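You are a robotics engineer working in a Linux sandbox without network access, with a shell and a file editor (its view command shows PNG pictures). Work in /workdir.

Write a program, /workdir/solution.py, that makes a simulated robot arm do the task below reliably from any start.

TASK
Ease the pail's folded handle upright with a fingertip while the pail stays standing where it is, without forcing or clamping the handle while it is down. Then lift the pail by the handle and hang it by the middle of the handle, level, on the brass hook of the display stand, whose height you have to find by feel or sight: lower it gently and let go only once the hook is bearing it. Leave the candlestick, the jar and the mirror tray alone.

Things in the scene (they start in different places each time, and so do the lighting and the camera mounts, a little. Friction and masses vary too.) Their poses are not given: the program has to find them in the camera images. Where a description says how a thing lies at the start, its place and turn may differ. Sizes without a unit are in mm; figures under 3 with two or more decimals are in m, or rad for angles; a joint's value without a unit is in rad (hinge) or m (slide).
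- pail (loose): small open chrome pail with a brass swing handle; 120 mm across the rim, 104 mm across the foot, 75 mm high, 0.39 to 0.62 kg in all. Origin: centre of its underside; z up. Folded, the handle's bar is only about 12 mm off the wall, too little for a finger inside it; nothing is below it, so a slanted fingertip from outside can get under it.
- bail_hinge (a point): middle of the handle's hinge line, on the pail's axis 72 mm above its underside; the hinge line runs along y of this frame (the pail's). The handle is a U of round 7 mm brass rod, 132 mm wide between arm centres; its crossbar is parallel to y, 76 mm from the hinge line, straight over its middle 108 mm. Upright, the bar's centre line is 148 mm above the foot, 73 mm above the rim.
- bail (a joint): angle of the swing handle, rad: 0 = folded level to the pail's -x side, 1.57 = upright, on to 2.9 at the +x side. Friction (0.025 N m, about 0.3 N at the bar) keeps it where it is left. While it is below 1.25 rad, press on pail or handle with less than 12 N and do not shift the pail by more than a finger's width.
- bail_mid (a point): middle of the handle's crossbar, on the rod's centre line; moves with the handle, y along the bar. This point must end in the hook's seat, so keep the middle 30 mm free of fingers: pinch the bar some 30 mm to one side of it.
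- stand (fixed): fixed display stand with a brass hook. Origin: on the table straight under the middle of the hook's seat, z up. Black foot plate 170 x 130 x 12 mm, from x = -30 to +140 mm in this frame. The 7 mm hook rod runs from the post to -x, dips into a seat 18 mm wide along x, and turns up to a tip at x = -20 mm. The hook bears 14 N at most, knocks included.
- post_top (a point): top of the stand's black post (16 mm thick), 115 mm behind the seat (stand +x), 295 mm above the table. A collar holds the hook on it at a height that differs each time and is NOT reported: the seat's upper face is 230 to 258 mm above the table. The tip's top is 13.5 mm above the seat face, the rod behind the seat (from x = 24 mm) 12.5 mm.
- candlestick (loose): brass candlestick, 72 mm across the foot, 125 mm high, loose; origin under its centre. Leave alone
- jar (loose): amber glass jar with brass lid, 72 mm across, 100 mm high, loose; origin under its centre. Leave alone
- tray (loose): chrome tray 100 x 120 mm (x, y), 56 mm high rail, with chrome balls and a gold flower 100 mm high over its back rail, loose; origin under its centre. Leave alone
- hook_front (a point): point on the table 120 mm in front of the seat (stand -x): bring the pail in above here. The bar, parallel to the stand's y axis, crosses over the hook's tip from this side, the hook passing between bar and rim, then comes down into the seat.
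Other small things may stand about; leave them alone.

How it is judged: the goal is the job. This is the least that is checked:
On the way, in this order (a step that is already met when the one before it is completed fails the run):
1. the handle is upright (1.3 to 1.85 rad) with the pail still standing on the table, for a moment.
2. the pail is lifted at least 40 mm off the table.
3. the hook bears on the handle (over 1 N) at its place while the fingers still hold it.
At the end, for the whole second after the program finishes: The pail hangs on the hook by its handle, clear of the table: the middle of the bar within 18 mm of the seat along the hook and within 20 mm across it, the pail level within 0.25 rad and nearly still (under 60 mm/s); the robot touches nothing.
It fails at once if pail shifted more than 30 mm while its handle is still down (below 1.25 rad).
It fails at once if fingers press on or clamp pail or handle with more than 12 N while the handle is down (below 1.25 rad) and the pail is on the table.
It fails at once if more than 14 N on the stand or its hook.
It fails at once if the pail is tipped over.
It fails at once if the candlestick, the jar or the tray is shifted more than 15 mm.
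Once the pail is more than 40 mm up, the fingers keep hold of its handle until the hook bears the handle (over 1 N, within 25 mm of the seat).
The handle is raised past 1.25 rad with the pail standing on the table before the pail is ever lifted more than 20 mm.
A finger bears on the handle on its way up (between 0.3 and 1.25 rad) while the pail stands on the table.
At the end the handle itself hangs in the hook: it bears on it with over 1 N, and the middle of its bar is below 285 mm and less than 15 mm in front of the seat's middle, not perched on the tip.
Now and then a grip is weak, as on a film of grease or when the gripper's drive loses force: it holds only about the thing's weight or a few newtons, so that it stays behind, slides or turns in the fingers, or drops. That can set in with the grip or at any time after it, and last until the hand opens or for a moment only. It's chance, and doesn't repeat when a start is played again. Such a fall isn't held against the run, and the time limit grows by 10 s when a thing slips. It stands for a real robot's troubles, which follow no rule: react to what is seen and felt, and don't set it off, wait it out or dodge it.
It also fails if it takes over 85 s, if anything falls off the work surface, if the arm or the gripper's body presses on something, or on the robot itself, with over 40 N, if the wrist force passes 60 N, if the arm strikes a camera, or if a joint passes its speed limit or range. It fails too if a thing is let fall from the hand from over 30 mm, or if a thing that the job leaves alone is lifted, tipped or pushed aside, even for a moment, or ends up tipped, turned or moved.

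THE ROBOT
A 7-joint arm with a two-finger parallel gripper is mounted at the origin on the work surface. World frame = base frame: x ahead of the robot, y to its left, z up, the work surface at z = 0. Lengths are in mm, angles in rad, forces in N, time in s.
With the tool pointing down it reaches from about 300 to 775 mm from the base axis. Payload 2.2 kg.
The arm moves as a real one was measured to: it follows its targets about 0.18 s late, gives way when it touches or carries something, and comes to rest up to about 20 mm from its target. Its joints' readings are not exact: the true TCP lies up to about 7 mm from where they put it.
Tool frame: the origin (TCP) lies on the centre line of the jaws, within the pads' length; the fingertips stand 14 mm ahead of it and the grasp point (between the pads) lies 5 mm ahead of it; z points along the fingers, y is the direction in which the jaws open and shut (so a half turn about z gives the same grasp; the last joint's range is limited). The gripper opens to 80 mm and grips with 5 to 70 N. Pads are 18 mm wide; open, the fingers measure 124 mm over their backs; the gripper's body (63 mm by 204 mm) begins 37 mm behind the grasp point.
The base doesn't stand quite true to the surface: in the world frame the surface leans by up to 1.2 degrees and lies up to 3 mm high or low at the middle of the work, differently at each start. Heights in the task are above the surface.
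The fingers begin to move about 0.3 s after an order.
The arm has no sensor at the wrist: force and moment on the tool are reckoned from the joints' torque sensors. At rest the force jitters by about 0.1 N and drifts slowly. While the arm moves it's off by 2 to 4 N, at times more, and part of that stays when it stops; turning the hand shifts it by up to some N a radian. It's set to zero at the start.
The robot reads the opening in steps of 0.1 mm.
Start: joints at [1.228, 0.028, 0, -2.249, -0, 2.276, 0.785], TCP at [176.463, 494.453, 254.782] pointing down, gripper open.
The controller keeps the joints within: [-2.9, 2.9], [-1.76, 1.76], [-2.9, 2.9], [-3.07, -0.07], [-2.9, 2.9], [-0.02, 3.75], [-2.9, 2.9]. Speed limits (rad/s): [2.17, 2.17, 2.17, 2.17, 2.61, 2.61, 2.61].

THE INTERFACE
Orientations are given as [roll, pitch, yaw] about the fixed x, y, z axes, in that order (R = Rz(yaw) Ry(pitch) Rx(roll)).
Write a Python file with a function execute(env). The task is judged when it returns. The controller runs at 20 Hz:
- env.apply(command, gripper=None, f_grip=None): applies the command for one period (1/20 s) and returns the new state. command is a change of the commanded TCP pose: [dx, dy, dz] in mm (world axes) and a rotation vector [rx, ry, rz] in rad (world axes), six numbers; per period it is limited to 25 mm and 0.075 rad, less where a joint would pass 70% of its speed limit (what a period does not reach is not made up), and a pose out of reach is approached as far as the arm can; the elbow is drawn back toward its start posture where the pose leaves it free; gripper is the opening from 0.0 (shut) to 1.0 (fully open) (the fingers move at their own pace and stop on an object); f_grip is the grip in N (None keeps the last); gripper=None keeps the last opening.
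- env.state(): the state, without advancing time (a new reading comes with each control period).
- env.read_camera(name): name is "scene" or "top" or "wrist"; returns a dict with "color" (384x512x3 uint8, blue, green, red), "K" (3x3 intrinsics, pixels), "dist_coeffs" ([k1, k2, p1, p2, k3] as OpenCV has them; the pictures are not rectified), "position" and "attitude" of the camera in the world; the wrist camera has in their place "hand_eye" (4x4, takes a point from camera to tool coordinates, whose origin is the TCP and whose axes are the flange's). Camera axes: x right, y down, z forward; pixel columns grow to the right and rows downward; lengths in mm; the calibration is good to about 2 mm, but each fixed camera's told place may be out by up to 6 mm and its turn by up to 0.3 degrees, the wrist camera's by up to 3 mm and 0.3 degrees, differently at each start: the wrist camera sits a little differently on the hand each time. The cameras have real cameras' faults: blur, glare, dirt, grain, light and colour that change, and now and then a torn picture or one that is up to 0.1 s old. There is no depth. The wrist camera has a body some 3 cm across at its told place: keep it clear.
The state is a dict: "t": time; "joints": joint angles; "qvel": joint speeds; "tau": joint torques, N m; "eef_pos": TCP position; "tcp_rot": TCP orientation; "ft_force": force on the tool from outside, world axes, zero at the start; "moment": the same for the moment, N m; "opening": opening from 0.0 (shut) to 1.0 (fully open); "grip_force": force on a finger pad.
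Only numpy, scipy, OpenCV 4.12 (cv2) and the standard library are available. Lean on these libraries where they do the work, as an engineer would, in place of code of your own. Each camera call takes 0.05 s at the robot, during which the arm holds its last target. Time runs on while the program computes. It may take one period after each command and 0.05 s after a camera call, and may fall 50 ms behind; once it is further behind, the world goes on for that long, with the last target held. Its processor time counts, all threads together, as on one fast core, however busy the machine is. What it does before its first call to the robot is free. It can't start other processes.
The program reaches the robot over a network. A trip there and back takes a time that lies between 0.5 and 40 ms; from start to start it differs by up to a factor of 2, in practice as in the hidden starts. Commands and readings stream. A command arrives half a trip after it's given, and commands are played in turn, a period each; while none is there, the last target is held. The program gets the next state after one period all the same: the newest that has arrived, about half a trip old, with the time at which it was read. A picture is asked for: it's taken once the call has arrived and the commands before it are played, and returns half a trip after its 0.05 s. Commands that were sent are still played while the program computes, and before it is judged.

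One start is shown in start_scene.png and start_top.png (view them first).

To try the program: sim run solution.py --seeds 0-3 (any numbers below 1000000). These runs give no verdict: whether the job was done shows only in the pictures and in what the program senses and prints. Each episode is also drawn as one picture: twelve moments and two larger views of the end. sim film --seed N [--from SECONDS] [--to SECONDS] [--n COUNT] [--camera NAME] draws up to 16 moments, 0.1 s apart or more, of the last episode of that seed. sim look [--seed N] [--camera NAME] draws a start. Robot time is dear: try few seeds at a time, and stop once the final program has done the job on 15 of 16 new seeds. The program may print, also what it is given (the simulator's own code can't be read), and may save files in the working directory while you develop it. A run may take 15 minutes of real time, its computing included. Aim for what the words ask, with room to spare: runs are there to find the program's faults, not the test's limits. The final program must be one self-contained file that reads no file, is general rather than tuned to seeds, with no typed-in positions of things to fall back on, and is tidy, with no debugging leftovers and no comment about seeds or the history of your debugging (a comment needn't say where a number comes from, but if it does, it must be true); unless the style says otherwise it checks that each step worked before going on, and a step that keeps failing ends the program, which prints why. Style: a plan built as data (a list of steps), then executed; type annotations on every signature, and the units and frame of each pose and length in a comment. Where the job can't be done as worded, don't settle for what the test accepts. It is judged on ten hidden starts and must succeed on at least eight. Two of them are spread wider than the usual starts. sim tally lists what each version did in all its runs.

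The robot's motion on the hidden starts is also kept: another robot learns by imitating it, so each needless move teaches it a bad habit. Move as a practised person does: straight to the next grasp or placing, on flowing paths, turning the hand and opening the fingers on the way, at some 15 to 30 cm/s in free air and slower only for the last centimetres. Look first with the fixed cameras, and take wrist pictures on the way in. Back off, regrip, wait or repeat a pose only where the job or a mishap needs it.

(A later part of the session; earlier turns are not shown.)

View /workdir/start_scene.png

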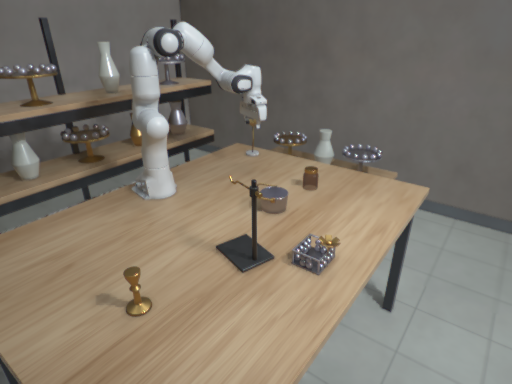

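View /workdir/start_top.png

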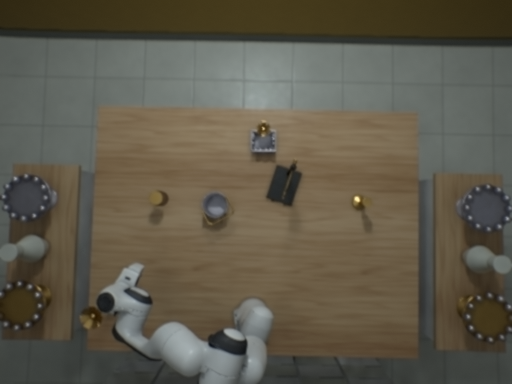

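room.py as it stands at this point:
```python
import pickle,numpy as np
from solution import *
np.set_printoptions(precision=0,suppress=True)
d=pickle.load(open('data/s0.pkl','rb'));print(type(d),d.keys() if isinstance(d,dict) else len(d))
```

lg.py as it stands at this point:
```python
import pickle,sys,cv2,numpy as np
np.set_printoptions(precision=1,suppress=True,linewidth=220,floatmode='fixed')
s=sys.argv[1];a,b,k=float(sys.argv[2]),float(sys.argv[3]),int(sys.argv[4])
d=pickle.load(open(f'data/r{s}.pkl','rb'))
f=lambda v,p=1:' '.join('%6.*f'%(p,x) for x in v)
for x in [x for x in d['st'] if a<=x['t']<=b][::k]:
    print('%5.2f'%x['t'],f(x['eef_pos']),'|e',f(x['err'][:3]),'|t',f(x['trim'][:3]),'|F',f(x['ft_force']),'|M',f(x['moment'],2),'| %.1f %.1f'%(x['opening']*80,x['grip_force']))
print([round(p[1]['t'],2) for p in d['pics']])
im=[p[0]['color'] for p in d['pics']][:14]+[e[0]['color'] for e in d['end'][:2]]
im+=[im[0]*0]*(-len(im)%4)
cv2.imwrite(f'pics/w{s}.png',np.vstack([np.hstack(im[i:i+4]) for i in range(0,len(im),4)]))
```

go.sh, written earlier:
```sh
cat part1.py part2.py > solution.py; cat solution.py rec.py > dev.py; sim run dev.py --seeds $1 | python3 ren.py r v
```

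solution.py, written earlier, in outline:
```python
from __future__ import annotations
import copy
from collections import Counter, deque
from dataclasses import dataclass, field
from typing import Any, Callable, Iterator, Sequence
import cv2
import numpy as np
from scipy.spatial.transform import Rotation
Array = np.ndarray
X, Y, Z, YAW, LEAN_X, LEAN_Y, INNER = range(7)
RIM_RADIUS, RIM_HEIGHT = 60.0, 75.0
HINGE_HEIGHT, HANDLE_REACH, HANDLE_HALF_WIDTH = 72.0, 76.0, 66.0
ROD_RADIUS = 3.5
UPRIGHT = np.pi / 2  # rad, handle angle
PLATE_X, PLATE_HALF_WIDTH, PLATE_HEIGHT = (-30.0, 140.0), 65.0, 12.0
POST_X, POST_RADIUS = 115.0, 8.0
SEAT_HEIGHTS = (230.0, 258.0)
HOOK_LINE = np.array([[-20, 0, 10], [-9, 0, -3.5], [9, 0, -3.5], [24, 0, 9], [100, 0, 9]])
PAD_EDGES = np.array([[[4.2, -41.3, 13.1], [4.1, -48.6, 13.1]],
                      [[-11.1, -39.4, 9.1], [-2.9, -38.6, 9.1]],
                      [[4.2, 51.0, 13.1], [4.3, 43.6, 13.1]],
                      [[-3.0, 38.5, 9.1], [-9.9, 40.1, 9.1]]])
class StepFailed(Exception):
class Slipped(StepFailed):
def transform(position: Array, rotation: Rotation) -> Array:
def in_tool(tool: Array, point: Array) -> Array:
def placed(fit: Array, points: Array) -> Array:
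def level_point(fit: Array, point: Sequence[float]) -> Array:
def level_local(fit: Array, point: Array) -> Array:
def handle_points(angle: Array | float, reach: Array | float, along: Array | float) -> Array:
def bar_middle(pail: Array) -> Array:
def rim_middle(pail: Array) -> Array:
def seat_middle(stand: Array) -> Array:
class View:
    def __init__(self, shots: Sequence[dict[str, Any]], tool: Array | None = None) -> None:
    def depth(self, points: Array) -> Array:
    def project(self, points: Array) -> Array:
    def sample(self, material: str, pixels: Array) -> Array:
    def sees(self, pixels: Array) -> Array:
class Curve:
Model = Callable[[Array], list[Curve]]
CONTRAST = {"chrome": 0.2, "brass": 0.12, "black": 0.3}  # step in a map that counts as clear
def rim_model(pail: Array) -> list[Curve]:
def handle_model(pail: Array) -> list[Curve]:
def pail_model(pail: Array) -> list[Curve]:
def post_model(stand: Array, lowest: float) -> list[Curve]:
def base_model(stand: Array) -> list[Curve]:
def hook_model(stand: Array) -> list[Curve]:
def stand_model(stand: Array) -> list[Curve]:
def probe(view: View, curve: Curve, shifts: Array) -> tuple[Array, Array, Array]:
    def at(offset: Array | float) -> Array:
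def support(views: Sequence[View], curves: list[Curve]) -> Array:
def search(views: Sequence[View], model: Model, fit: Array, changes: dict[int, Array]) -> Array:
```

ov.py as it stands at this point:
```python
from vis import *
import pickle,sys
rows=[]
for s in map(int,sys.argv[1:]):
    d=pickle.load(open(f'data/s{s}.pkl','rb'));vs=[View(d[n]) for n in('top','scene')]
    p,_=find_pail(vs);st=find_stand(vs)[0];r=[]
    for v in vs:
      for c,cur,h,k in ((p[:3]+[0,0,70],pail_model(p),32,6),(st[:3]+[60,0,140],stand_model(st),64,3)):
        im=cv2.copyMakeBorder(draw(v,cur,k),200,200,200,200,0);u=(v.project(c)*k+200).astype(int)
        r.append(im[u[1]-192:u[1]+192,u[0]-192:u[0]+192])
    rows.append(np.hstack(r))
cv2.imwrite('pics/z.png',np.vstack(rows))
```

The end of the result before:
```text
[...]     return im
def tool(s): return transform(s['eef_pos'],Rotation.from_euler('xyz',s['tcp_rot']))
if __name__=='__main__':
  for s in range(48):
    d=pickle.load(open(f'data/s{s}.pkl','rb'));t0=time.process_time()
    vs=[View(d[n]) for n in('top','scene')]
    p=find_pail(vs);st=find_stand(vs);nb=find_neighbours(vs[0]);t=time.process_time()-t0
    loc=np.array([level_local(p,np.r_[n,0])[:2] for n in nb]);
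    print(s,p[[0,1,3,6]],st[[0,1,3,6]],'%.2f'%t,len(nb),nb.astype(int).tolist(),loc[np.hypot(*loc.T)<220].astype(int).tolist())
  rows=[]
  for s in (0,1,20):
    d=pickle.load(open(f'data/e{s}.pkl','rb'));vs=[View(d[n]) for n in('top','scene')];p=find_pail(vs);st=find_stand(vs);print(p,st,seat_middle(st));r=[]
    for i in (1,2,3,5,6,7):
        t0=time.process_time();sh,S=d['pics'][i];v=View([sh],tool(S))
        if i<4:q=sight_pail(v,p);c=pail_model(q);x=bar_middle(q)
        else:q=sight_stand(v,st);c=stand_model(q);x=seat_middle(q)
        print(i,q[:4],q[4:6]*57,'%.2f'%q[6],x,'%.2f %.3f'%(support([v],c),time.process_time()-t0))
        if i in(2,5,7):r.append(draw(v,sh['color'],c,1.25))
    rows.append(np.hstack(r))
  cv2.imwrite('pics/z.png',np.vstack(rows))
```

```bash
cd /workdir && cat > room.py <<'E'
import pickle,numpy as np
from solution import *
np.set_printoptions(precision=0,suppress=True)
out=[]
for s in range(48):
    d=pickle.load(open(f'data/s{s}.pkl','rb'));vs=[View(d[n]) for n in('top','scene')]
    j=Job(None,find_pail(vs),find_stand(vs),find_neighbours(vs[0]))
    hook=np.vstack([c.points for c in hook_model(j.stand)]);m=1e9
    for pose in easing_path(j):
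        x,y,z=hand_rotation(*pose[3:]).inv().apply(hook-pose[:3]).T
        m=min(m,np.minimum(np.max([abs(x)-42,abs(y)-112,z-40],0),np.max([-60-x,x-95,abs(y)-60,z-40],0)).min())
    out.append((round(m),s,from_seat(j,j.pail[:3])[:2],round(np.hypot(*j.pail[:2])),easing_offset(j)))
for o in sorted(out,key=lambda o:o[:2])[:8]:print(o)
print([(o[1],o[3]) for o in sorted(out,key=lambda o:o[3])][:5],[(o[1],o[3]) for o in sorted(out,key=lambda o:o[3])][-5:],[(o[1],o[4]) for o in out if o[4]!=-30])
E
python3 room.py
cat >> rec.py <<'E'

# fault injection: (pail x, y) -> (step, delay, kind, seconds)
try:_FAULTS=eval(open('/workdir/faults.txt').read())
except OSError:_FAULTS={}
_F={'t0':None,'f':None,'done':False}
def _step(st):
    def run(job):
        if _F['f'] is None and job.pail[0]:
            _F['f']=next((f for k,f in _FAULTS.items() if np.hypot(*(job.pail[:2]-k))<6),());print('FAULT',_F['f'])
        if _F['f'] and _F['t0'] is None and _F['f'][0]==st.name:
            _F['t0']=job.robot.state['t']+_F['f'][1]
            if _F['f'][2]=='fail':st.run(job);raise StepFailed('injected')
        st.run(job)
    return Step(st.name,run,st.recover)
PLAN=[_step(s) for s in PLAN]
_ei=_Env.__init__
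def _einit(s,e):
    _ei(s,e)
    def apply(c,g,f):
        t=e.state()['t']
        if _F['t0'] is not None and not _F['done'] and t>=_F['t0']:
            if t>_F['t0']+_F['f'][3] or g>.2:_F['done']=True
            elif _F['f'][2]=='weak':f=5.
            elif _F['f'][2]=='drop':g=.14
        return e.apply(c,g,f)
    s.apply=apply
_Env.__init__=_einit
E
cat > faults.txt <<'E'
{(672.7,242.6):('pinch',0,'weak',99),(559.9,137.):('lift',0,'drop',.3),(466.2,325.6):('carry',.6,'weak',99),(533.9,-223.3):('carry',.3,'drop',.3)}
E
sh go.sh 12-15 | grep -v "hung"
```

```text
(106, 38, array([  58., -342.]), 677, np.float64(-30.0))
(116, 20, array([ 52., 251.]), 510, np.float64(-30.0))
(133, 8, array([ -10., -245.]), 568, np.float64(-30.0))
(135, 39, array([-94., 280.]), 562, np.float64(-30.0))
(147, 4, array([ 148., -209.]), 654, np.float64(-30.0))
(148, 13, array([-146.,  235.]), 577, np.float64(-30.0))
(159, 18, array([  6., 301.]), 549, np.float64(-30.0))
(172, 1, array([ 40., 362.]), 687, np.float64(-30.0))
[(3, 501), (20, 510), (24, 523), (25, 538), (16, 541)] [(19, 700), (10, 701), (28, 702), (9, 705), (12, 715)] [(42, np.float64(-25.0)), (44, np.float64(-20.0)), (46, np.float64(0.0))]
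seed 12: ran (19.87 s, 0.1 s of it while the program computed)
  peaks (forces smoothed over 0.04 s; joint_speed as a share of its limit): {'wrist_N': 6.48, 'joint_speed': 0.26}
  printed:
     0.00 pail0 [672.7 242.6  -0.1] yaw -0.45 th 0.16
     0.00 seat0 [ 521.9 -253.6  259.4] yaw -0.24
    FAULT ('pinch', 0, 'weak', 99)
     2.61 pail [673.  242.    4.6] yaw -0.20 th 0.27 c 0.81
     3.07 pail [672.2 242.4   4.7] yaw -0.20 th 0.25 c 0.84
     6.23 pail [673.  241.4   4.6] yaw -0.20 th 1.12 c 0.79
     6.75 pail [672.8 241.    4.4] yaw -0.19 th 1.47 c 0.78
    Step 'pinch' failed at 7.6 s: the grip is too weak to lift with.
     8.31 pail [672.8 241.    4.4] yaw -0.21 th 1.56 c 0.75
     8.43 pail [672.8 240.8   4.4] yaw -0.21 th 1.56 c 0.75
     9.43 pail [672.8 240.7   4.4] yaw -0.21 th 1.57 c 0.71
     9.60 pail [672.8 240.6   4.4] yaw -0.21 th 1.58 c 0.75
    10.27   hold [-1.4  -0.38 -0.18] c 0.73 gf 70
    13.78   hold [-0.47 -0.45 -0.15] c 0.68 gf 70
    13.78 seat [ 517.1 -256.5  261.5] yaw -0.23 c 0.57
    14.99   hold [-0.38 -0.55 -0.18] c 0.71 gf 70
    14.99 seat [ 514.9 -254.8  264.7] yaw -0.23 c 0.81
    16.56   hold [-0.11 -0.18 -0.06] c 0.71 gf 70
    16.56 seat [ 515.1 -254.2  264.8] yaw -0.23 c 0.66
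    The pail hangs on the hook.
seed 13: ran (23.52 s, 0.36 s of it while the program computed)
  peaks (forces smoothed over 0.04 s; joint_speed as a share of its limit): {'wrist_N': 16.79, 'joint_speed': 0.36}
  printed:
     0.00 pail0 [559.9 137.   -0.1] yaw -0.29 th 0.22
     0.00 seat0 [ 627.6 -131.   258.2] yaw -0.31
    FAULT ('lift', 0, 'drop', 0.3)
     2.63 pail [561.7 133.7   5.3] yaw -0.25 th 0.24 c 0.70
     3.05 pail [562.1 135.1   4.4] yaw -0.25 th 0.21 c 0.88
     6.42 pail [562.6 134.4   4.1] yaw -0.24 th 1.13 c 0.80
     6.98 pail [562.6 134.3   4. ] yaw -0.24 th 1.50 c 0.79
     7.15 pail [562.7 134.2   4. ] yaw -0.25 th 1.58 c 0.76
    Step 'lift' failed at 7.6 s: the grip has gone weak.
    10.37 pail [559.3 127.1   4.2] yaw -0.26 th 0.99 c 0.82
    10.76 pail [559.1 126.9   4.2] yaw -0.26 th 0.99 c 0.84
    13.18 pail [538.7 128.6   4. ] yaw -0.57 th 1.52 c 0.73
    14.31 pail [541.3 121.7   4. ] yaw -0.47 th 1.62 c 0.72
    14.43 pail [539.6 121.8   3.9] yaw -0.51 th 1.61 c 0.73
    15.09   hold [-0.83 -0.75 -0.3 ] c 0.72 gf 70
    17.20   hold [-0.13 -0.26 -0.1 ] c 0.66 gf 70
    17.20 seat [ 628.7 -135.4  260.4] yaw -0.29 c 0.53
    18.62   hold [ 0.09 -0.51 -0.18] c 0.68 gf 70
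    18.62 seat [ 626.8 -134.8  261. ] yaw -0.29 c 0.82
    20.13   hold [ 0.58 -0.72 -0.25] c 0.69 gf 70
    20.13 seat [ 626.7 -134.3  261.3] yaw -0.29 c 0.68
    The pail hangs on the hook.
seed 14: ran (25.0 s, 0.12 s of it while the program computed)
  peaks (forces smoothed over 0.04 s; joint_speed as a share of its limit): {'wrist_N': 5.71, 'joint_speed': 0.45}
  printed:
     0.00 pail0 [466.2 325.6  -0.3] yaw 0.66 th 0.18
     0.00 seat0 [ 564.9 -154.5  248.4] yaw 0.13
    FAULT ('carry', 0.6, 'weak', 99)
     2.54 pail [478.7 318.7  -1.2] yaw 0.72 th 0.25 c 0.82
     3.01 pail [478.6 320.5   0.1] yaw 0.73 th 0.24 c 0.83
     6.22 pail [479.8 320.7  -0.4] yaw 0.74 th 1.12 c 0.77
     6.79 pail [480.1 320.6  -0.2] yaw 0.75 th 1.48 c 0.73
     6.96 pail [480.2 320.5  -0.3] yaw 0.73 th 1.55 c 0.72
     7.62   hold [-1.12 -1.23 -0.4 ] c 0.69 gf 70
    Step 'carry' failed at 8.3 s: the grip has gone weak.
    12.09 pail [480.3 319.4  -0. ] yaw 0.73 th 1.60 c 0.75
    12.28 pail [480.8 319.    0.3] yaw 0.72 th 1.59 c 0.76
    13.89 pail [481.  320.1  -0.1] yaw 0.72 th 1.60 c 0.69
    14.46 pail [481.1 320.3  -0.3] yaw 0.72 th 1.61 c 0.68
    14.62 pail [481.1 320.4  -0.3] yaw 0.71 th 1.58 c 0.69
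    15.29   hold [-1.   -0.31 -0.13] c 0.68 gf 70
    18.61   hold [-0.92 -0.6  -0.22] c 0.63 gf 70
    18.61 seat [ 571.6 -163.1  250.2] yaw 0.13 c 0.44
    20.02   hold [-0.97 -0.51 -0.2 ] c 0.67 gf 70
    20.02 seat [ 569.  -162.4  252.1] yaw 0.13 c 0.81
    21.64   hold [ 0.32 -0.45 -0.13] c 0.66 gf 70
    21.64 seat [ 569.1 -162.   251.8] yaw 0.13 c 0.66
    The pail hangs on the hook.
seed 15: ran (26.32 s, 0.12 s of it while the program computed)
  peaks (forces smoothed over 0.04 s; joint_speed as a share of its limit): {'wrist_N': 9.47, 'joint_speed': 0.35}
  printed:
     0.00 pail0 [ 533.9 -223.3   -0.1] yaw -0.68 th 0.27
     0.00 seat0 [528.2 225.9 244.4] yaw -0.09
    FAULT ('carry', 0.3, 'drop', 0.3)
     3.73 pail [ 532.5 -228.9   -2.8] yaw -0.69 th 0.29 c 0.73
     4.24 pail [ 533.7 -227.    -2.9] yaw -0.69 th 0.27 c 0.72
     7.51 pail [ 534.4 -227.    -2.6] yaw -0.69 th 1.12 c 0.73
     8.07 pail [ 534.6 -227.1   -2.7] yaw -0.69 th 1.49 c 0.74
     8.24 pail [ 534.7 -227.2   -2.7] yaw -0.68 th 1.57 c 0.73
     8.91   hold [-1.77 -0.01 -0.01] c 0.71 gf 70
    Step 'carry' failed at 9.6 s: the grip has gone weak.
    Recovering from 'carry': the bar has slipped out of the fingers.
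    11.22 pail [ 481.7 -156.5   -0.4] yaw -0.31 th 1.77 c 0.78
    12.00 pail [ 482.6 -155.6   -0.4] yaw -0.30 th 1.78 c 0.77
    13.62 pail [ 483.7 -154.4   -1.9] yaw -0.30 th 1.80 c 0.77
    14.18 pail [ 483.6 -154.3   -2.1] yaw -0.30 th 1.75 c 0.63
    14.39 pail [ 483.8 -154.4   -2.3] yaw -0.30 th 1.70 c 0.71
    Step 'pinch' failed at 14.5 s: the bar lies at the edge of the pads.
    15.16 pail [ 484.5 -154.2   -1.9] yaw -0.30 th 1.63 c 0.66
    15.28 pail [ 484.4 -154.1   -1.9] yaw -0.30 th 1.63 c 0.70
    16.28 pail [ 484.4 -154.3   -2. ] yaw -0.30 th 1.63 c 0.70
    16.45 pail [ 484.3 -154.4   -2.2] yaw -0.29 th 1.57 c 0.72
    17.12   hold [-2.28 -0.12 -0.06] c 0.72 gf 70
    19.93   hold [-1.57  0.02 -0.01] c 0.59 gf 70
    19.93 seat [531.1 216.9 249.5] yaw -0.08 c 0.58
    21.29   hold [-2.19  0.06 -0.01] c 0.69 gf 70
    21.29 seat [529.2 218.2 251.4] yaw -0.09 c 0.82
    22.96   hold [-1.02 -0.19 -0.06] c 0.69 gf 70
    22.96 seat [529.4 218.3 250. ] yaw -0.09 c 0.58
    The pail hangs on the hook.
seed 12 drawn, picture: /workdir/pics/film_85_12.png
seed 13 drawn, picture: /workdir/pics/film_85_13.png
seed 14 drawn, picture: /workdir/pics/film_85_14.png
seed 15 drawn, picture: /workdir/pics/film_85_15.png
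4 run
```

```bash
cd /workdir && python3 lg.py 13 7.1 14.6 2; python3 lg.py 15 9.2 14.6 2
```

View /workdir/pics/w13.png

```text
 7.10  553.2  106.3  157.0 |e    0.8    0.1    1.0 |t   -2.2   -2.3    1.9 |F    2.5    1.1   -0.7 |M   0.14   0.51   0.37 | 8.2 0.2
 7.27  553.2  106.2  156.8 |e    0.8    0.2    1.1 |t   -2.1   -2.3   12.1 |F    2.8    0.5    0.6 |M   0.10   0.41   0.39 | 5.5 70.0
 7.37  553.3  106.3  157.1 |e    0.7    0.1    1.1 |t   -1.9   -2.2   12.3 |F    2.8    0.8   -3.6 |M   0.15   0.66   0.40 | 5.5 70.0
 7.47  552.7  106.2  158.1 |e    1.3    0.2    1.5 |t   -1.7   -2.2   12.6 |F    3.1    1.4   -4.7 |M   0.07   0.71   0.42 | 5.5 70.0
 7.57  551.3  106.1  161.2 |e    2.7    0.3    2.1 |t   -1.3   -2.2   13.0 |F    1.0   -0.3   -5.5 |M   0.30   0.70   0.22 | 6.7 2.7
 7.67  552.5  106.9  170.8 |e    1.5   -0.5   -1.1 |t   -0.9   -2.2   13.1 |F    0.1    1.4    0.4 |M  -0.02   0.49  -0.02 | 10.6 0.0
 7.77  554.4  107.0  183.5 |e   -0.4   -0.6   -8.5 |t   -0.9   -2.3   13.1 |F    1.4   -0.0    0.2 |M   0.18   0.37   0.19 | 11.2 0.0
 7.87  555.0  106.4  191.1 |e   -1.0    0.0  -14.8 |t   -1.1   -2.4   13.1 |F   -1.2    1.2    0.3 |M   0.18   0.40  -0.22 | 11.2 0.0
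 7.97  554.8  106.0  191.9 |e   -0.7    0.4  -16.3 |t   -1.3   -2.3   13.1 |F   -0.2    1.2    0.3 |M   0.11   0.41  -0.12 | 6.6 0.0
 8.07  553.9  106.0  188.5 |e    0.1    0.4  -14.6 |t   -1.3   -2.2   13.1 |F    0.3    0.3    0.6 |M   0.02   0.46   0.04 | 0.9 0.0
 8.17  553.2  106.1  183.5 |e    0.8    0.3  -12.1 |t   -1.1   -2.2   13.1 |F    0.4    0.3    0.4 |M   0.02   0.47   0.06 | 0.4 0.0
 8.27  553.6  106.5  178.7 |e    0.4   -0.1  -10.4 |t   -1.0   -2.2   13.1 |F    1.0    2.4    0.3 |M   0.06   0.45   0.07 | 0.4 0.0
 8.37  554.1  106.6  174.5 |e   -0.0   -0.2   -9.1 |t   -1.0   -2.2   13.1 |F    2.4    0.6   -0.0 |M   0.07   0.44   0.32 | 0.4 0.0
 8.47  554.2  106.6  170.9 |e   -0.2   -0.1   -8.5 |t   -1.1   -2.2   13.1 |F    2.3    2.1   -0.5 |M   0.15   0.42   0.26 | 0.4 0.0
 8.57  555.0  106.4  170.1 |e   -1.0    0.1  -10.8 |t   -1.2   -2.2   13.1 |F    1.9    1.1    3.7 |M  -0.11   0.35   0.24 | 0.4 1.3
 8.67  555.4  106.2  170.0 |e   -1.4    0.2  -13.6 |t   -1.4   -2.2   13.1 |F    1.2   -0.3    3.8 |M  -0.08   0.26   0.16 | 0.4 2.0
 8.77  555.7  106.2  169.7 |e   -1.7    0.2  -16.4 |t   -1.7   -2.2   13.1 |F    0.8   -1.2    5.8 |M  -0.21   0.20   0.12 | 0.4 2.6
 8.87  556.0  106.0  169.5 |e   -0.3    0.1    0.2 |t   -3.4   -1.9   -8.7 |F    0.2   -0.1    7.3 |M  -0.23   0.03  -0.03 | 0.4 3.3
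 8.97  556.1  106.0  169.6 |e   -0.5    0.1    0.1 |t   -3.5   -1.9   -8.7 |F    1.0   -0.0    6.1 |M  -0.20   0.15   0.10 | 0.4 2.7
 9.07  556.2  106.0  169.7 |e   -0.5    0.2    0.0 |t   -3.6   -1.9   -8.7 |F    1.4    0.4    5.5 |M  -0.19   0.10   0.10 | 0.4 2.5
 9.17  556.7  105.9  170.1 |e   -1.0    0.3   -0.4 |t   -3.7   -1.8   -8.7 |F    1.4   -0.9    7.2 |M  -0.21  -0.08   0.09 | 5.2 3.7
 9.27  558.2  105.5  171.5 |e   -2.5    0.7   -1.7 |t   -4.1   -1.7   -9.0 |F    0.6   -0.9    8.9 |M  -0.23  -0.10  -0.03 | 14.5 4.4
 9.37  558.9  105.3  172.8 |e   -3.3    0.9   -3.1 |t   -4.7   -1.6   -9.5 |F    0.1   -1.5    7.9 |M  -0.00  -0.07  -0.00 | 24.3 4.8
 9.47  558.9  105.4  174.0 |e   -3.2    0.8   -4.2 |t   -5.3   -1.4  -10.2 |F   -0.4   -1.2   10.4 |M  -0.16   0.13   0.02 | 34.3 5.4
 9.57  558.4  105.6  174.6 |e   -2.7    0.6   -4.9 |t   -5.8   -1.3  -11.0 |F   -1.8   -1.7   13.2 |M  -0.37   0.42  -0.00 | 44.1 6.2
 9.67  557.8  105.9  175.0 |e   -2.2    0.3   -5.2 |t   -6.2   -1.2  -12.0 |F   -2.2   -1.4   16.2 |M  -0.61   0.80   0.13 | 54.1 7.0
 9.77  557.2  106.1  175.0 |e   -1.7    0.1   -4.6 |t   -6.5   -1.2  -12.8 |F   -2.5   -1.2   14.9 |M  -0.45   0.98   0.16 | 64.1 6.4
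 9.87  553.3  107.3  173.5 |e    1.3   -0.8   -0.2 |t   -6.5   -1.3  -13.1 |F    1.2    3.2    3.7 |M   0.11   0.52   0.16 | 74.1 1.3
 9.97  547.4  109.0  169.7 |e    5.5   -2.1    9.4 |t   -5.7   -1.6  -11.9 |F    0.0    0.7    0.0 |M   0.01   0.48   0.03 | 79.3 0.1
10.07  543.9  109.9  170.6 |e    6.4   -2.4   17.0 |t   -4.5   -2.1   -9.1 |F    0.2    2.3   -2.6 |M   0.30   0.46   0.03 | 79.9 0.0
10.17  543.5  110.4  179.9 |e    4.3   -2.3   16.2 |t   -3.6   -2.5   -6.0 |F   -1.0    2.4   -2.3 |M   0.35   0.37  -0.22 | 80.0 0.0
10.27  543.8  110.3  193.7 |e    2.1   -1.8    8.5 |t   -3.1   -2.8   -4.1 |F    0.8    1.7   -1.9 |M   0.41   0.32   0.05 | 80.0 0.0
10.37  543.6  109.9  205.6 |e    1.4   -1.0   -0.3 |t   -2.9   -3.1   -3.8 |F    0.7    0.4    2.2 |M  -0.07   0.43   0.08 | 80.0 0.0
10.66  541.0  108.1  208.7 |e    3.5    0.7   -2.7 |t   -2.3   -2.9   -4.3 |F    1.7    0.0   -1.0 |M   0.21   0.41   0.26 | 80.0 0.0
10.76  540.8  108.0  206.3 |e    3.3    0.8   -0.7 |t   -1.7   -2.8   -4.6 |F    1.4    0.8   -1.4 |M   0.36   0.35   0.19 | 80.0 0.0
10.93  539.7  108.1  195.6 |e    0.9   -0.2    6.4 |t   -1.5   -2.8   -3.6 |F    1.5    1.2   -0.5 |M   0.13   0.42   0.17 | 80.0 0.0
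11.03  536.5  108.0  190.2 |e    1.5   -0.6    8.8 |t   -1.3   -2.9   -2.1 |F    0.3    1.8   -0.7 |M   0.17   0.45   0.03 | 80.0 0.0
11.12  533.1  107.4  187.1 |e    2.4   -0.7    7.3 |t   -0.8   -3.0   -0.7 |F   -0.4    1.9   -0.3 |M   0.17   0.44  -0.09 | 80.0 0.0
11.22  530.6  106.2  184.1 |e    3.1   -0.4    4.1 |t   -0.3   -3.1    0.2 |F    0.9    1.8    0.1 |M   0.10   0.45   0.12 | 80.0 0.0
11.32  530.0  105.1  180.8 |e    3.8    0.2    1.6 |t    0.3   -3.1    0.6 |F    1.2    1.3   -0.3 |M   0.17   0.40   0.15 | 80.0 0.0
11.43  531.9  104.4  177.0 |e    2.9    0.7    1.0 |t    0.9   -3.0    0.8 |F    0.1    0.0    0.4 |M   0.03   0.48   0.05 | 80.0 0.0
11.53  535.9  104.3  173.8 |e   -0.2    0.6    1.6 |t    1.0   -2.9    1.0 |F   -0.2    1.0   -0.1 |M   0.11   0.42  -0.08 | 80.0 0.0
11.62  538.7  104.6  171.2 |e   -2.7    0.3    3.0 |t    0.6   -2.8    1.5 |F    1.3    0.9   -0.7 |M   0.20   0.36   0.09 | 80.0 0.0
11.72  539.0  104.7  169.9 |e   -2.7    0.1    3.2 |t    0.2   -2.8    2.1 |F   -0.3    0.1   -0.1 |M   0.09   0.44  -0.04 | 80.0 0.0
11.82  538.4  104.4  169.1 |e   -1.3    0.2    1.7 |t   -0.2   -2.8    2.5 |F    0.5   -1.2    0.2 |M   0.07   0.46   0.14 | 80.0 0.0
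11.93  538.2  103.9  167.3 |e    0.0    0.4   -0.5 |t   -0.2   -2.7    2.5 |F    1.5    0.9   -0.2 |M   0.16   0.40   0.19 | 80.0 0.0
12.03  538.9  103.9  163.3 |e    0.9   -0.0   -1.8 |t   -0.1   -2.7    2.3 |F    1.9    0.7   -0.8 |M   0.26   0.39   0.28 | 80.0 0.0
12.12  540.6  104.3  157.3 |e    0.9   -0.8   -1.5 |t    0.1   -2.8    2.0 |F    0.4    1.9   -0.3 |M   0.17   0.41   0.00 | 80.0 0.0
12.22  542.9  104.2  150.1 |e    0.3   -1.2    0.1 |t    0.2   -3.0    1.9 |F    0.6    2.1   -0.2 |M   0.15   0.43  -0.00 | 80.0 0.0
12.32  545.0  103.5  143.0 |e   -0.4   -0.9    2.3 |t    0.1   -3.2    2.2 |F   -0.7    1.6   -0.5 |M   0.15   0.43  -0.17 | 80.0 0.0
12.43  546.6  102.8  137.9 |e   -1.0   -0.4    4.0 |t   -0.0   -3.2    2.9 |F    0.6    0.9    0.1 |M   0.01   0.46   0.04 | 80.0 0.0
12.53  547.4  102.5  135.9 |e   -1.2   -0.3    4.6 |t   -0.3   -3.3    3.7 |F    1.0    2.4   -1.0 |M   0.20   0.39   0.01 | 80.0 0.0
12.62  547.8  102.3  137.1 |e   -1.2   -0.2    4.2 |t   -0.5   -3.3    4.5 |F    1.5    0.6   -2.1 |M   0.29   0.43   0.23 | 80.0 0.0
12.72  548.8  101.7  142.0 |e   -1.6    0.2    1.7 |t   -0.7   -3.3    4.9 |F   -0.4    2.6   -1.6 |M   0.29   0.40  -0.15 | 80.0 0.0
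12.82  549.5  100.8  148.7 |e   -1.3    0.9   -1.2 |t   -1.0   -3.2    4.8 |F    0.8   -0.9   -2.8 |M   0.11   0.23  -0.04 | 80.0 1.4
12.93  549.8   99.9  153.7 |e   -0.5    1.6   -2.0 |t   -1.1   -2.9    4.5 |F   -1.0    0.8   -0.2 |M  -0.13   0.48  -0.21 | 80.0 1.1
13.03  550.4   99.8  157.0 |e   -0.2    1.5   -1.4 |t   -1.2   -2.6    4.2 |F    0.3    1.9   -1.7 |M   0.06   0.46  -0.05 | 80.0 1.2
13.12  551.0  100.4  158.3 |e   -0.0    0.8   -0.1 |t   -1.2   -2.4    4.1 |F   -0.1    0.9   -1.9 |M   0.07   0.50  -0.05 | 78.9 1.3
13.36  550.9  101.2  158.4 |e    0.5   -0.1    1.6 |t   -1.1   -2.4    4.3 |F    0.9   -0.5   -2.5 |M   0.08   0.51   0.14 | 57.8 1.3
13.46  550.8  101.2  158.3 |e    0.4   -0.1    1.6 |t   -1.0   -2.4    4.6 |F    0.7   -0.1   -2.5 |M   0.04   0.54   0.09 | 47.9 1.3
13.56  550.4  101.1  157.9 |e    0.4    0.1    2.0 |t   -1.0   -2.4    5.0 |F    0.4    0.1   -2.0 |M   0.00   0.57   0.06 | 38.0 1.3
13.66  548.8  101.0  156.9 |e    0.8    0.5    3.0 |t   -0.8   -2.4    5.4 |F   -0.2    1.3   -1.9 |M   0.01   0.61  -0.08 | 28.0 0.8
13.76  546.8  101.1  157.8 |e    0.9    0.8    1.9 |t   -0.7   -2.2    5.9 |F    1.4    1.5   -1.6 |M   0.27   0.48   0.15 | 18.0 0.2
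13.86  543.9  101.9  160.4 |e    1.1    0.6   -0.8 |t   -0.5   -2.1    5.9 |F    0.8    1.7   -2.6 |M   0.44   0.43   0.06 | 8.2 0.2
13.96  539.9  102.8  161.0 |e    2.2    0.3   -1.6 |t   -0.1   -2.1    5.6 |F    0.1    1.0   -2.0 |M   0.10   0.49  -0.11 | 6.7 5.0
14.06  537.0  103.5  160.8 |e    2.2    0.3   -1.5 |t    0.3   -2.0    5.3 |F    0.0    1.3    0.1 |M  -0.03   0.41  -0.13 | 6.7 5.0
14.16  535.4  104.1  160.8 |e    1.0    0.3   -1.7 |t    0.5   -2.0    5.0 |F    2.9    1.2   -0.7 |M   0.15   0.29   0.26 | 6.7 5.0
14.26  533.7  104.7  160.8 |e   -0.3    0.3   -1.8 |t    0.5   -1.9    4.7 |F    2.2    1.1   -0.8 |M   0.23   0.21   0.14 | 6.7 5.0
14.43  529.7  105.8  160.9 |e   -1.0    0.2   -2.1 |t    0.4   -1.9    4.3 |F    3.4    2.0   -1.5 |M   0.33   0.04   0.16 | 5.5 70.0
14.59  526.6  106.8  160.9 |e   -0.9   -0.1   -2.2 |t    0.2   -1.9   13.9 |F    3.2    1.7   -4.5 |M   0.69  -0.16   0.20 | 5.5 70.0
[0.0, 2.63, 3.05, 6.42, 6.98, 7.15, 10.37, 10.43, 10.76, 13.18, 14.31, 14.43, 15.09, 17.2, 18.62, 20.13, 21.45, 21.57, 21.68, 21.8, 21.92]
 9.22  510.8 -246.7  202.7 |e   -0.6    1.4   -3.5 |t   -0.4   -2.8   13.3 |F    0.2   -0.5   -3.7 |M   0.48   0.64   0.05 | 5.5 70.0
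 9.32  508.5 -241.1  207.5 |e   -0.4    2.5   -0.1 |t   -0.4   -2.4   13.1 |F   -0.4   -2.0   -6.8 |M   0.13   0.62   0.09 | 5.5 70.0
 9.43  504.9 -229.9  213.2 |e   -0.5    2.9    2.9 |t   -0.5   -1.9   13.5 |F   -0.7   -0.6   -3.2 |M   0.75   0.69   0.12 | 5.5 70.0
 9.53  500.3 -214.5  221.3 |e   -0.6    2.8    3.4 |t   -0.6   -1.4   14.1 |F    1.2    1.3   -4.9 |M   0.41   0.88  -0.19 | 5.5 70.0
 9.62  494.8 -197.5  232.0 |e   -0.3    2.3    1.4 |t   -0.7   -0.9   14.5 |F   -0.3    0.3   -3.6 |M   0.78   0.56   0.12 | 6.7 2.7
 9.72  491.1 -180.7  247.6 |e   -1.9    2.0   -5.7 |t   -1.0   -0.6   13.8 |F   -2.3    0.5    3.7 |M   0.80   0.24   0.43 | 10.6 0.0
 9.82  487.0 -168.0  262.3 |e   -0.6   -1.3  -15.1 |t   -1.2   -0.7   11.5 |F   -1.0    2.5    3.3 |M   0.55   0.36   0.19 | 11.2 0.0
 9.93  483.6 -165.2  267.5 |e    3.5   -6.4  -19.6 |t   -0.7   -1.5    8.1 |F   -1.4    2.3    3.4 |M   0.51   0.55   0.02 | 11.2 0.0
10.03  484.5 -172.0  262.9 |e    5.7   -9.6  -16.4 |t    0.2   -3.2    5.0 |F   -2.7    2.8    3.3 |M   0.61   0.39   0.31 | 6.6 0.0
10.12  490.7 -187.7  253.6 |e    4.1   -8.4  -10.1 |t    1.1   -4.8   -7.2 |F   -2.3    1.2    1.9 |M   0.49   0.30   0.31 | 0.9 0.0
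10.22  499.4 -207.2  241.6 |e   -0.0   -3.5   -2.7 |t    1.3   -5.7   -8.0 |F   -1.6   -0.7    4.4 |M   0.69   0.20   0.31 | 0.4 0.0
10.32  505.3 -220.0  227.4 |e   -4.3    4.0    9.6 |t    0.7   -5.3   -6.9 |F   -0.0   -2.6    1.1 |M   0.56   0.27   0.12 | 0.4 0.0
10.43  505.7 -222.3  219.5 |e   -5.7    9.5   19.7 |t   -0.3   -3.8   -3.7 |F   -0.9   -0.4   -1.2 |M   0.26   0.32   0.15 | 1.6 0.0
10.53  504.0 -216.3  224.8 |e   -5.9    9.4   18.5 |t   -1.4   -2.0   -0.2 |F   -0.1   -1.4   -0.4 |M   0.41   0.38   0.04 | 9.7 0.0
10.62  501.1 -205.2  239.4 |e   -5.4    6.0    9.3 |t   -2.4   -0.8    1.9 |F   -1.1   -0.2   -0.1 |M   0.27   0.24   0.23 | 19.4 0.0
10.72  496.5 -192.8  256.0 |e   -3.4    1.9   -1.5 |t   -3.1   -0.3    2.1 |F   -0.1    1.2    2.6 |M   0.47   0.37   0.06 | 29.4 0.0
10.82  490.7 -182.2  267.8 |e   -0.0   -0.8   -7.9 |t   -3.3   -0.3    0.9 |F   -1.6    1.0    1.7 |M   0.31   0.24   0.28 | 39.2 0.0
10.93  485.4 -175.6  271.9 |e    3.3   -1.3   -7.8 |t   -2.8   -0.6   -0.5 |F   -1.2    0.4    2.8 |M   0.54   0.34   0.19 | 49.2 0.0
11.03  482.0 -172.3  269.8 |e    5.6   -0.9   -3.1 |t   -1.9   -0.7   -1.3 |F   -2.4   -1.0    1.9 |M   0.66   0.28   0.38 | 59.2 0.0
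11.12  481.1 -170.8  267.6 |e    6.0   -1.0    0.1 |t   -0.8   -0.9   -1.4 |F   -1.2   -1.2    2.0 |M   0.73   0.49   0.14 | 69.0 0.0
11.22  484.1 -170.9  266.6 |e    2.9   -0.6    1.3 |t   -0.1   -1.1   -1.2 |F   -1.1   -1.5    2.5 |M   0.82   0.40   0.21 | 77.8 0.0
11.45  492.2 -173.8  263.6 |e   -5.2    2.2    4.0 |t   -0.9   -0.7   -0.5 |F   -0.2   -1.1    0.7 |M   0.45   0.33   0.12 | 80.0 0.0
11.55  492.1 -173.6  262.8 |e   -5.5    2.0    4.2 |t   -1.9   -0.3    0.2 |F   -0.4   -0.7    1.1 |M   0.35   0.23   0.20 | 80.0 0.0
11.65  488.7 -171.8  261.4 |e   -3.4   -0.2    3.2 |t   -2.7   -0.2    0.9 |F   -0.7    0.3    2.8 |M   0.62   0.35   0.17 | 80.0 0.0
11.75  483.2 -170.7  257.8 |e   -0.6   -2.1    1.4 |t   -2.9   -0.6    1.2 |F    1.0    0.3    3.3 |M   0.61   0.60  -0.16 | 80.0 0.0
11.85  477.4 -170.9  250.4 |e    1.0   -3.1    1.0 |t   -2.8   -1.1    1.4 |F   -1.6   -0.8    2.3 |M   0.58   0.35   0.29 | 80.0 0.0
11.95  471.7 -171.9  240.2 |e    1.8   -3.5    1.8 |t   -2.5   -1.7    1.6 |F   -1.4   -0.3    2.7 |M   0.64   0.42   0.23 | 80.0 0.0
12.12  463.7 -175.7  222.4 |e    1.5   -2.0    3.8 |t   -2.2   -2.2    2.2 |F   -2.5    0.4    2.8 |M   0.61   0.43   0.35 | 80.0 0.0
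12.22  460.2 -178.2  214.5 |e    1.5   -0.5    4.5 |t   -1.9   -2.3    3.0 |F   -1.7    1.1    3.7 |M   0.64   0.55   0.16 | 80.0 0.0
12.32  457.7 -180.0  209.3 |e    1.4    0.4    3.7 |t   -1.6   -2.3    3.7 |F   -0.5    0.8    3.4 |M   0.54   0.60   0.03 | 80.0 0.0
12.42  455.6 -181.1  204.5 |e    1.7    0.8    1.2 |t   -1.4   -2.2    4.0 |F   -1.0    1.7    2.9 |M   0.34   0.55   0.01 | 80.0 0.0
12.52  454.4 -181.9  199.0 |e    2.5    0.8   -0.5 |t   -1.0   -2.0    4.0 |F   -2.3   -0.9    2.0 |M   0.49   0.44   0.35 | 80.0 0.0
12.62  454.7 -182.8  193.1 |e    3.3    1.3   -0.8 |t   -0.4   -1.8    3.9 |F   -2.4   -0.5    1.9 |M   0.49   0.47   0.32 | 80.0 0.0
12.72  457.5 -184.2  187.4 |e    2.1    2.4   -1.1 |t    0.1   -1.4    3.7 |F   -1.3   -0.4    0.1 |M   0.12   0.34   0.20 | 80.0 0.0
12.82  461.9 -185.0  181.7 |e   -0.6    2.6   -1.2 |t    0.1   -1.0    3.5 |F   -0.4   -0.4    0.4 |M   0.15   0.39   0.10 | 80.0 0.0
12.92  465.5 -184.5  175.2 |e   -2.6    1.6   -0.5 |t   -0.3   -0.6    3.3 |F   -1.4    0.7    3.6 |M   0.54   0.50   0.19 | 80.0 0.0
13.02  467.5 -183.6  168.4 |e   -2.9    0.2    0.6 |t   -0.8   -0.5    3.4 |F   -0.8    0.6    2.4 |M   0.44   0.50   0.11 | 80.0 0.0
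13.12  468.4 -183.1  161.9 |e   -2.1   -0.8    1.4 |t   -1.2   -0.6    3.6 |F   -2.0    0.4    2.4 |M   0.48   0.43   0.29 | 80.0 0.0
13.22  468.9 -183.7  156.7 |e   -1.1   -0.6    1.8 |t   -1.5   -0.8    3.9 |F   -0.2   -1.0    1.6 |M   0.51   0.56   0.13 | 80.0 0.0
13.32  469.4 -185.0  153.3 |e   -0.7    0.3    1.8 |t   -1.6   -0.7    4.2 |F   -2.0   -1.6    0.2 |M   0.31   0.28   0.42 | 80.0 0.0
13.42  470.0 -185.9  151.7 |e   -0.7    1.1    1.7 |t   -1.7   -0.6    4.6 |F   -1.9    0.8    1.9 |M   0.31   0.38   0.25 | 80.0 0.0
13.52  470.2 -185.8  151.5 |e   -0.8    1.0    1.4 |t   -1.9   -0.4    4.8 |F   -1.5    1.6    1.7 |M   0.17   0.42   0.10 | 80.0 0.0
13.62  470.4 -185.5  151.9 |e   -1.0    0.7    1.0 |t   -2.1   -0.3    5.0 |F   -2.5    0.7    1.6 |M   0.30   0.31   0.36 | 75.3 0.0
13.78  470.3 -185.2  153.9 |e   -0.9    0.4   -1.0 |t   -2.2   -0.2    4.9 |F   -1.7   -0.9    0.2 |M   0.19   0.28   0.33 | 59.5 0.0
13.88  470.1 -184.9  154.4 |e   -0.7    0.2   -1.6 |t   -2.3   -0.1    4.7 |F   -2.0   -0.8    0.2 |M   0.17   0.20   0.40 | 49.5 0.0
13.98  470.3 -184.3  154.3 |e   -0.7    0.1   -1.7 |t   -2.5   -0.1    4.4 |F   -2.0    0.2   -0.1 |M   0.05   0.22   0.31 | 39.7 0.0
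14.08  470.9 -183.9  154.7 |e   -1.1    0.3   -2.5 |t   -2.6   -0.1    4.0 |F   -1.4   -0.9    4.6 |M  -0.19  -0.33   0.33 | 29.7 1.4
14.18  472.8 -184.4  156.4 |e   -2.8    1.4   -4.5 |t   -3.1    0.1    3.2 |F   -1.3   -2.6    7.3 |M  -0.12  -0.48   0.40 | 19.8 2.3
14.34  475.5 -185.3  159.1 |e   -5.3    2.7   -7.4 |t   -4.0    0.6    2.0 |F   -1.4   -1.4    6.9 |M  -0.04  -0.24   0.34 | 4.5 53.1
14.51  474.7 -185.3  158.5 |e   -4.5    2.7   -6.8 |t   -4.8    1.1    0.7 |F   -1.2   -1.3    8.5 |M  -0.21  -0.04   0.05 | 6.3 5.0
[0.0, 3.73, 4.24, 7.51, 8.07, 8.24, 8.91, 11.22, 11.29, 12.0, 13.62, 14.18, 14.39, 15.16, 15.28, 16.28, 16.45, 17.12, 19.93, 21.29, 22.96, 24.23, 24.34, 24.46, 24.57, 24.69]
```

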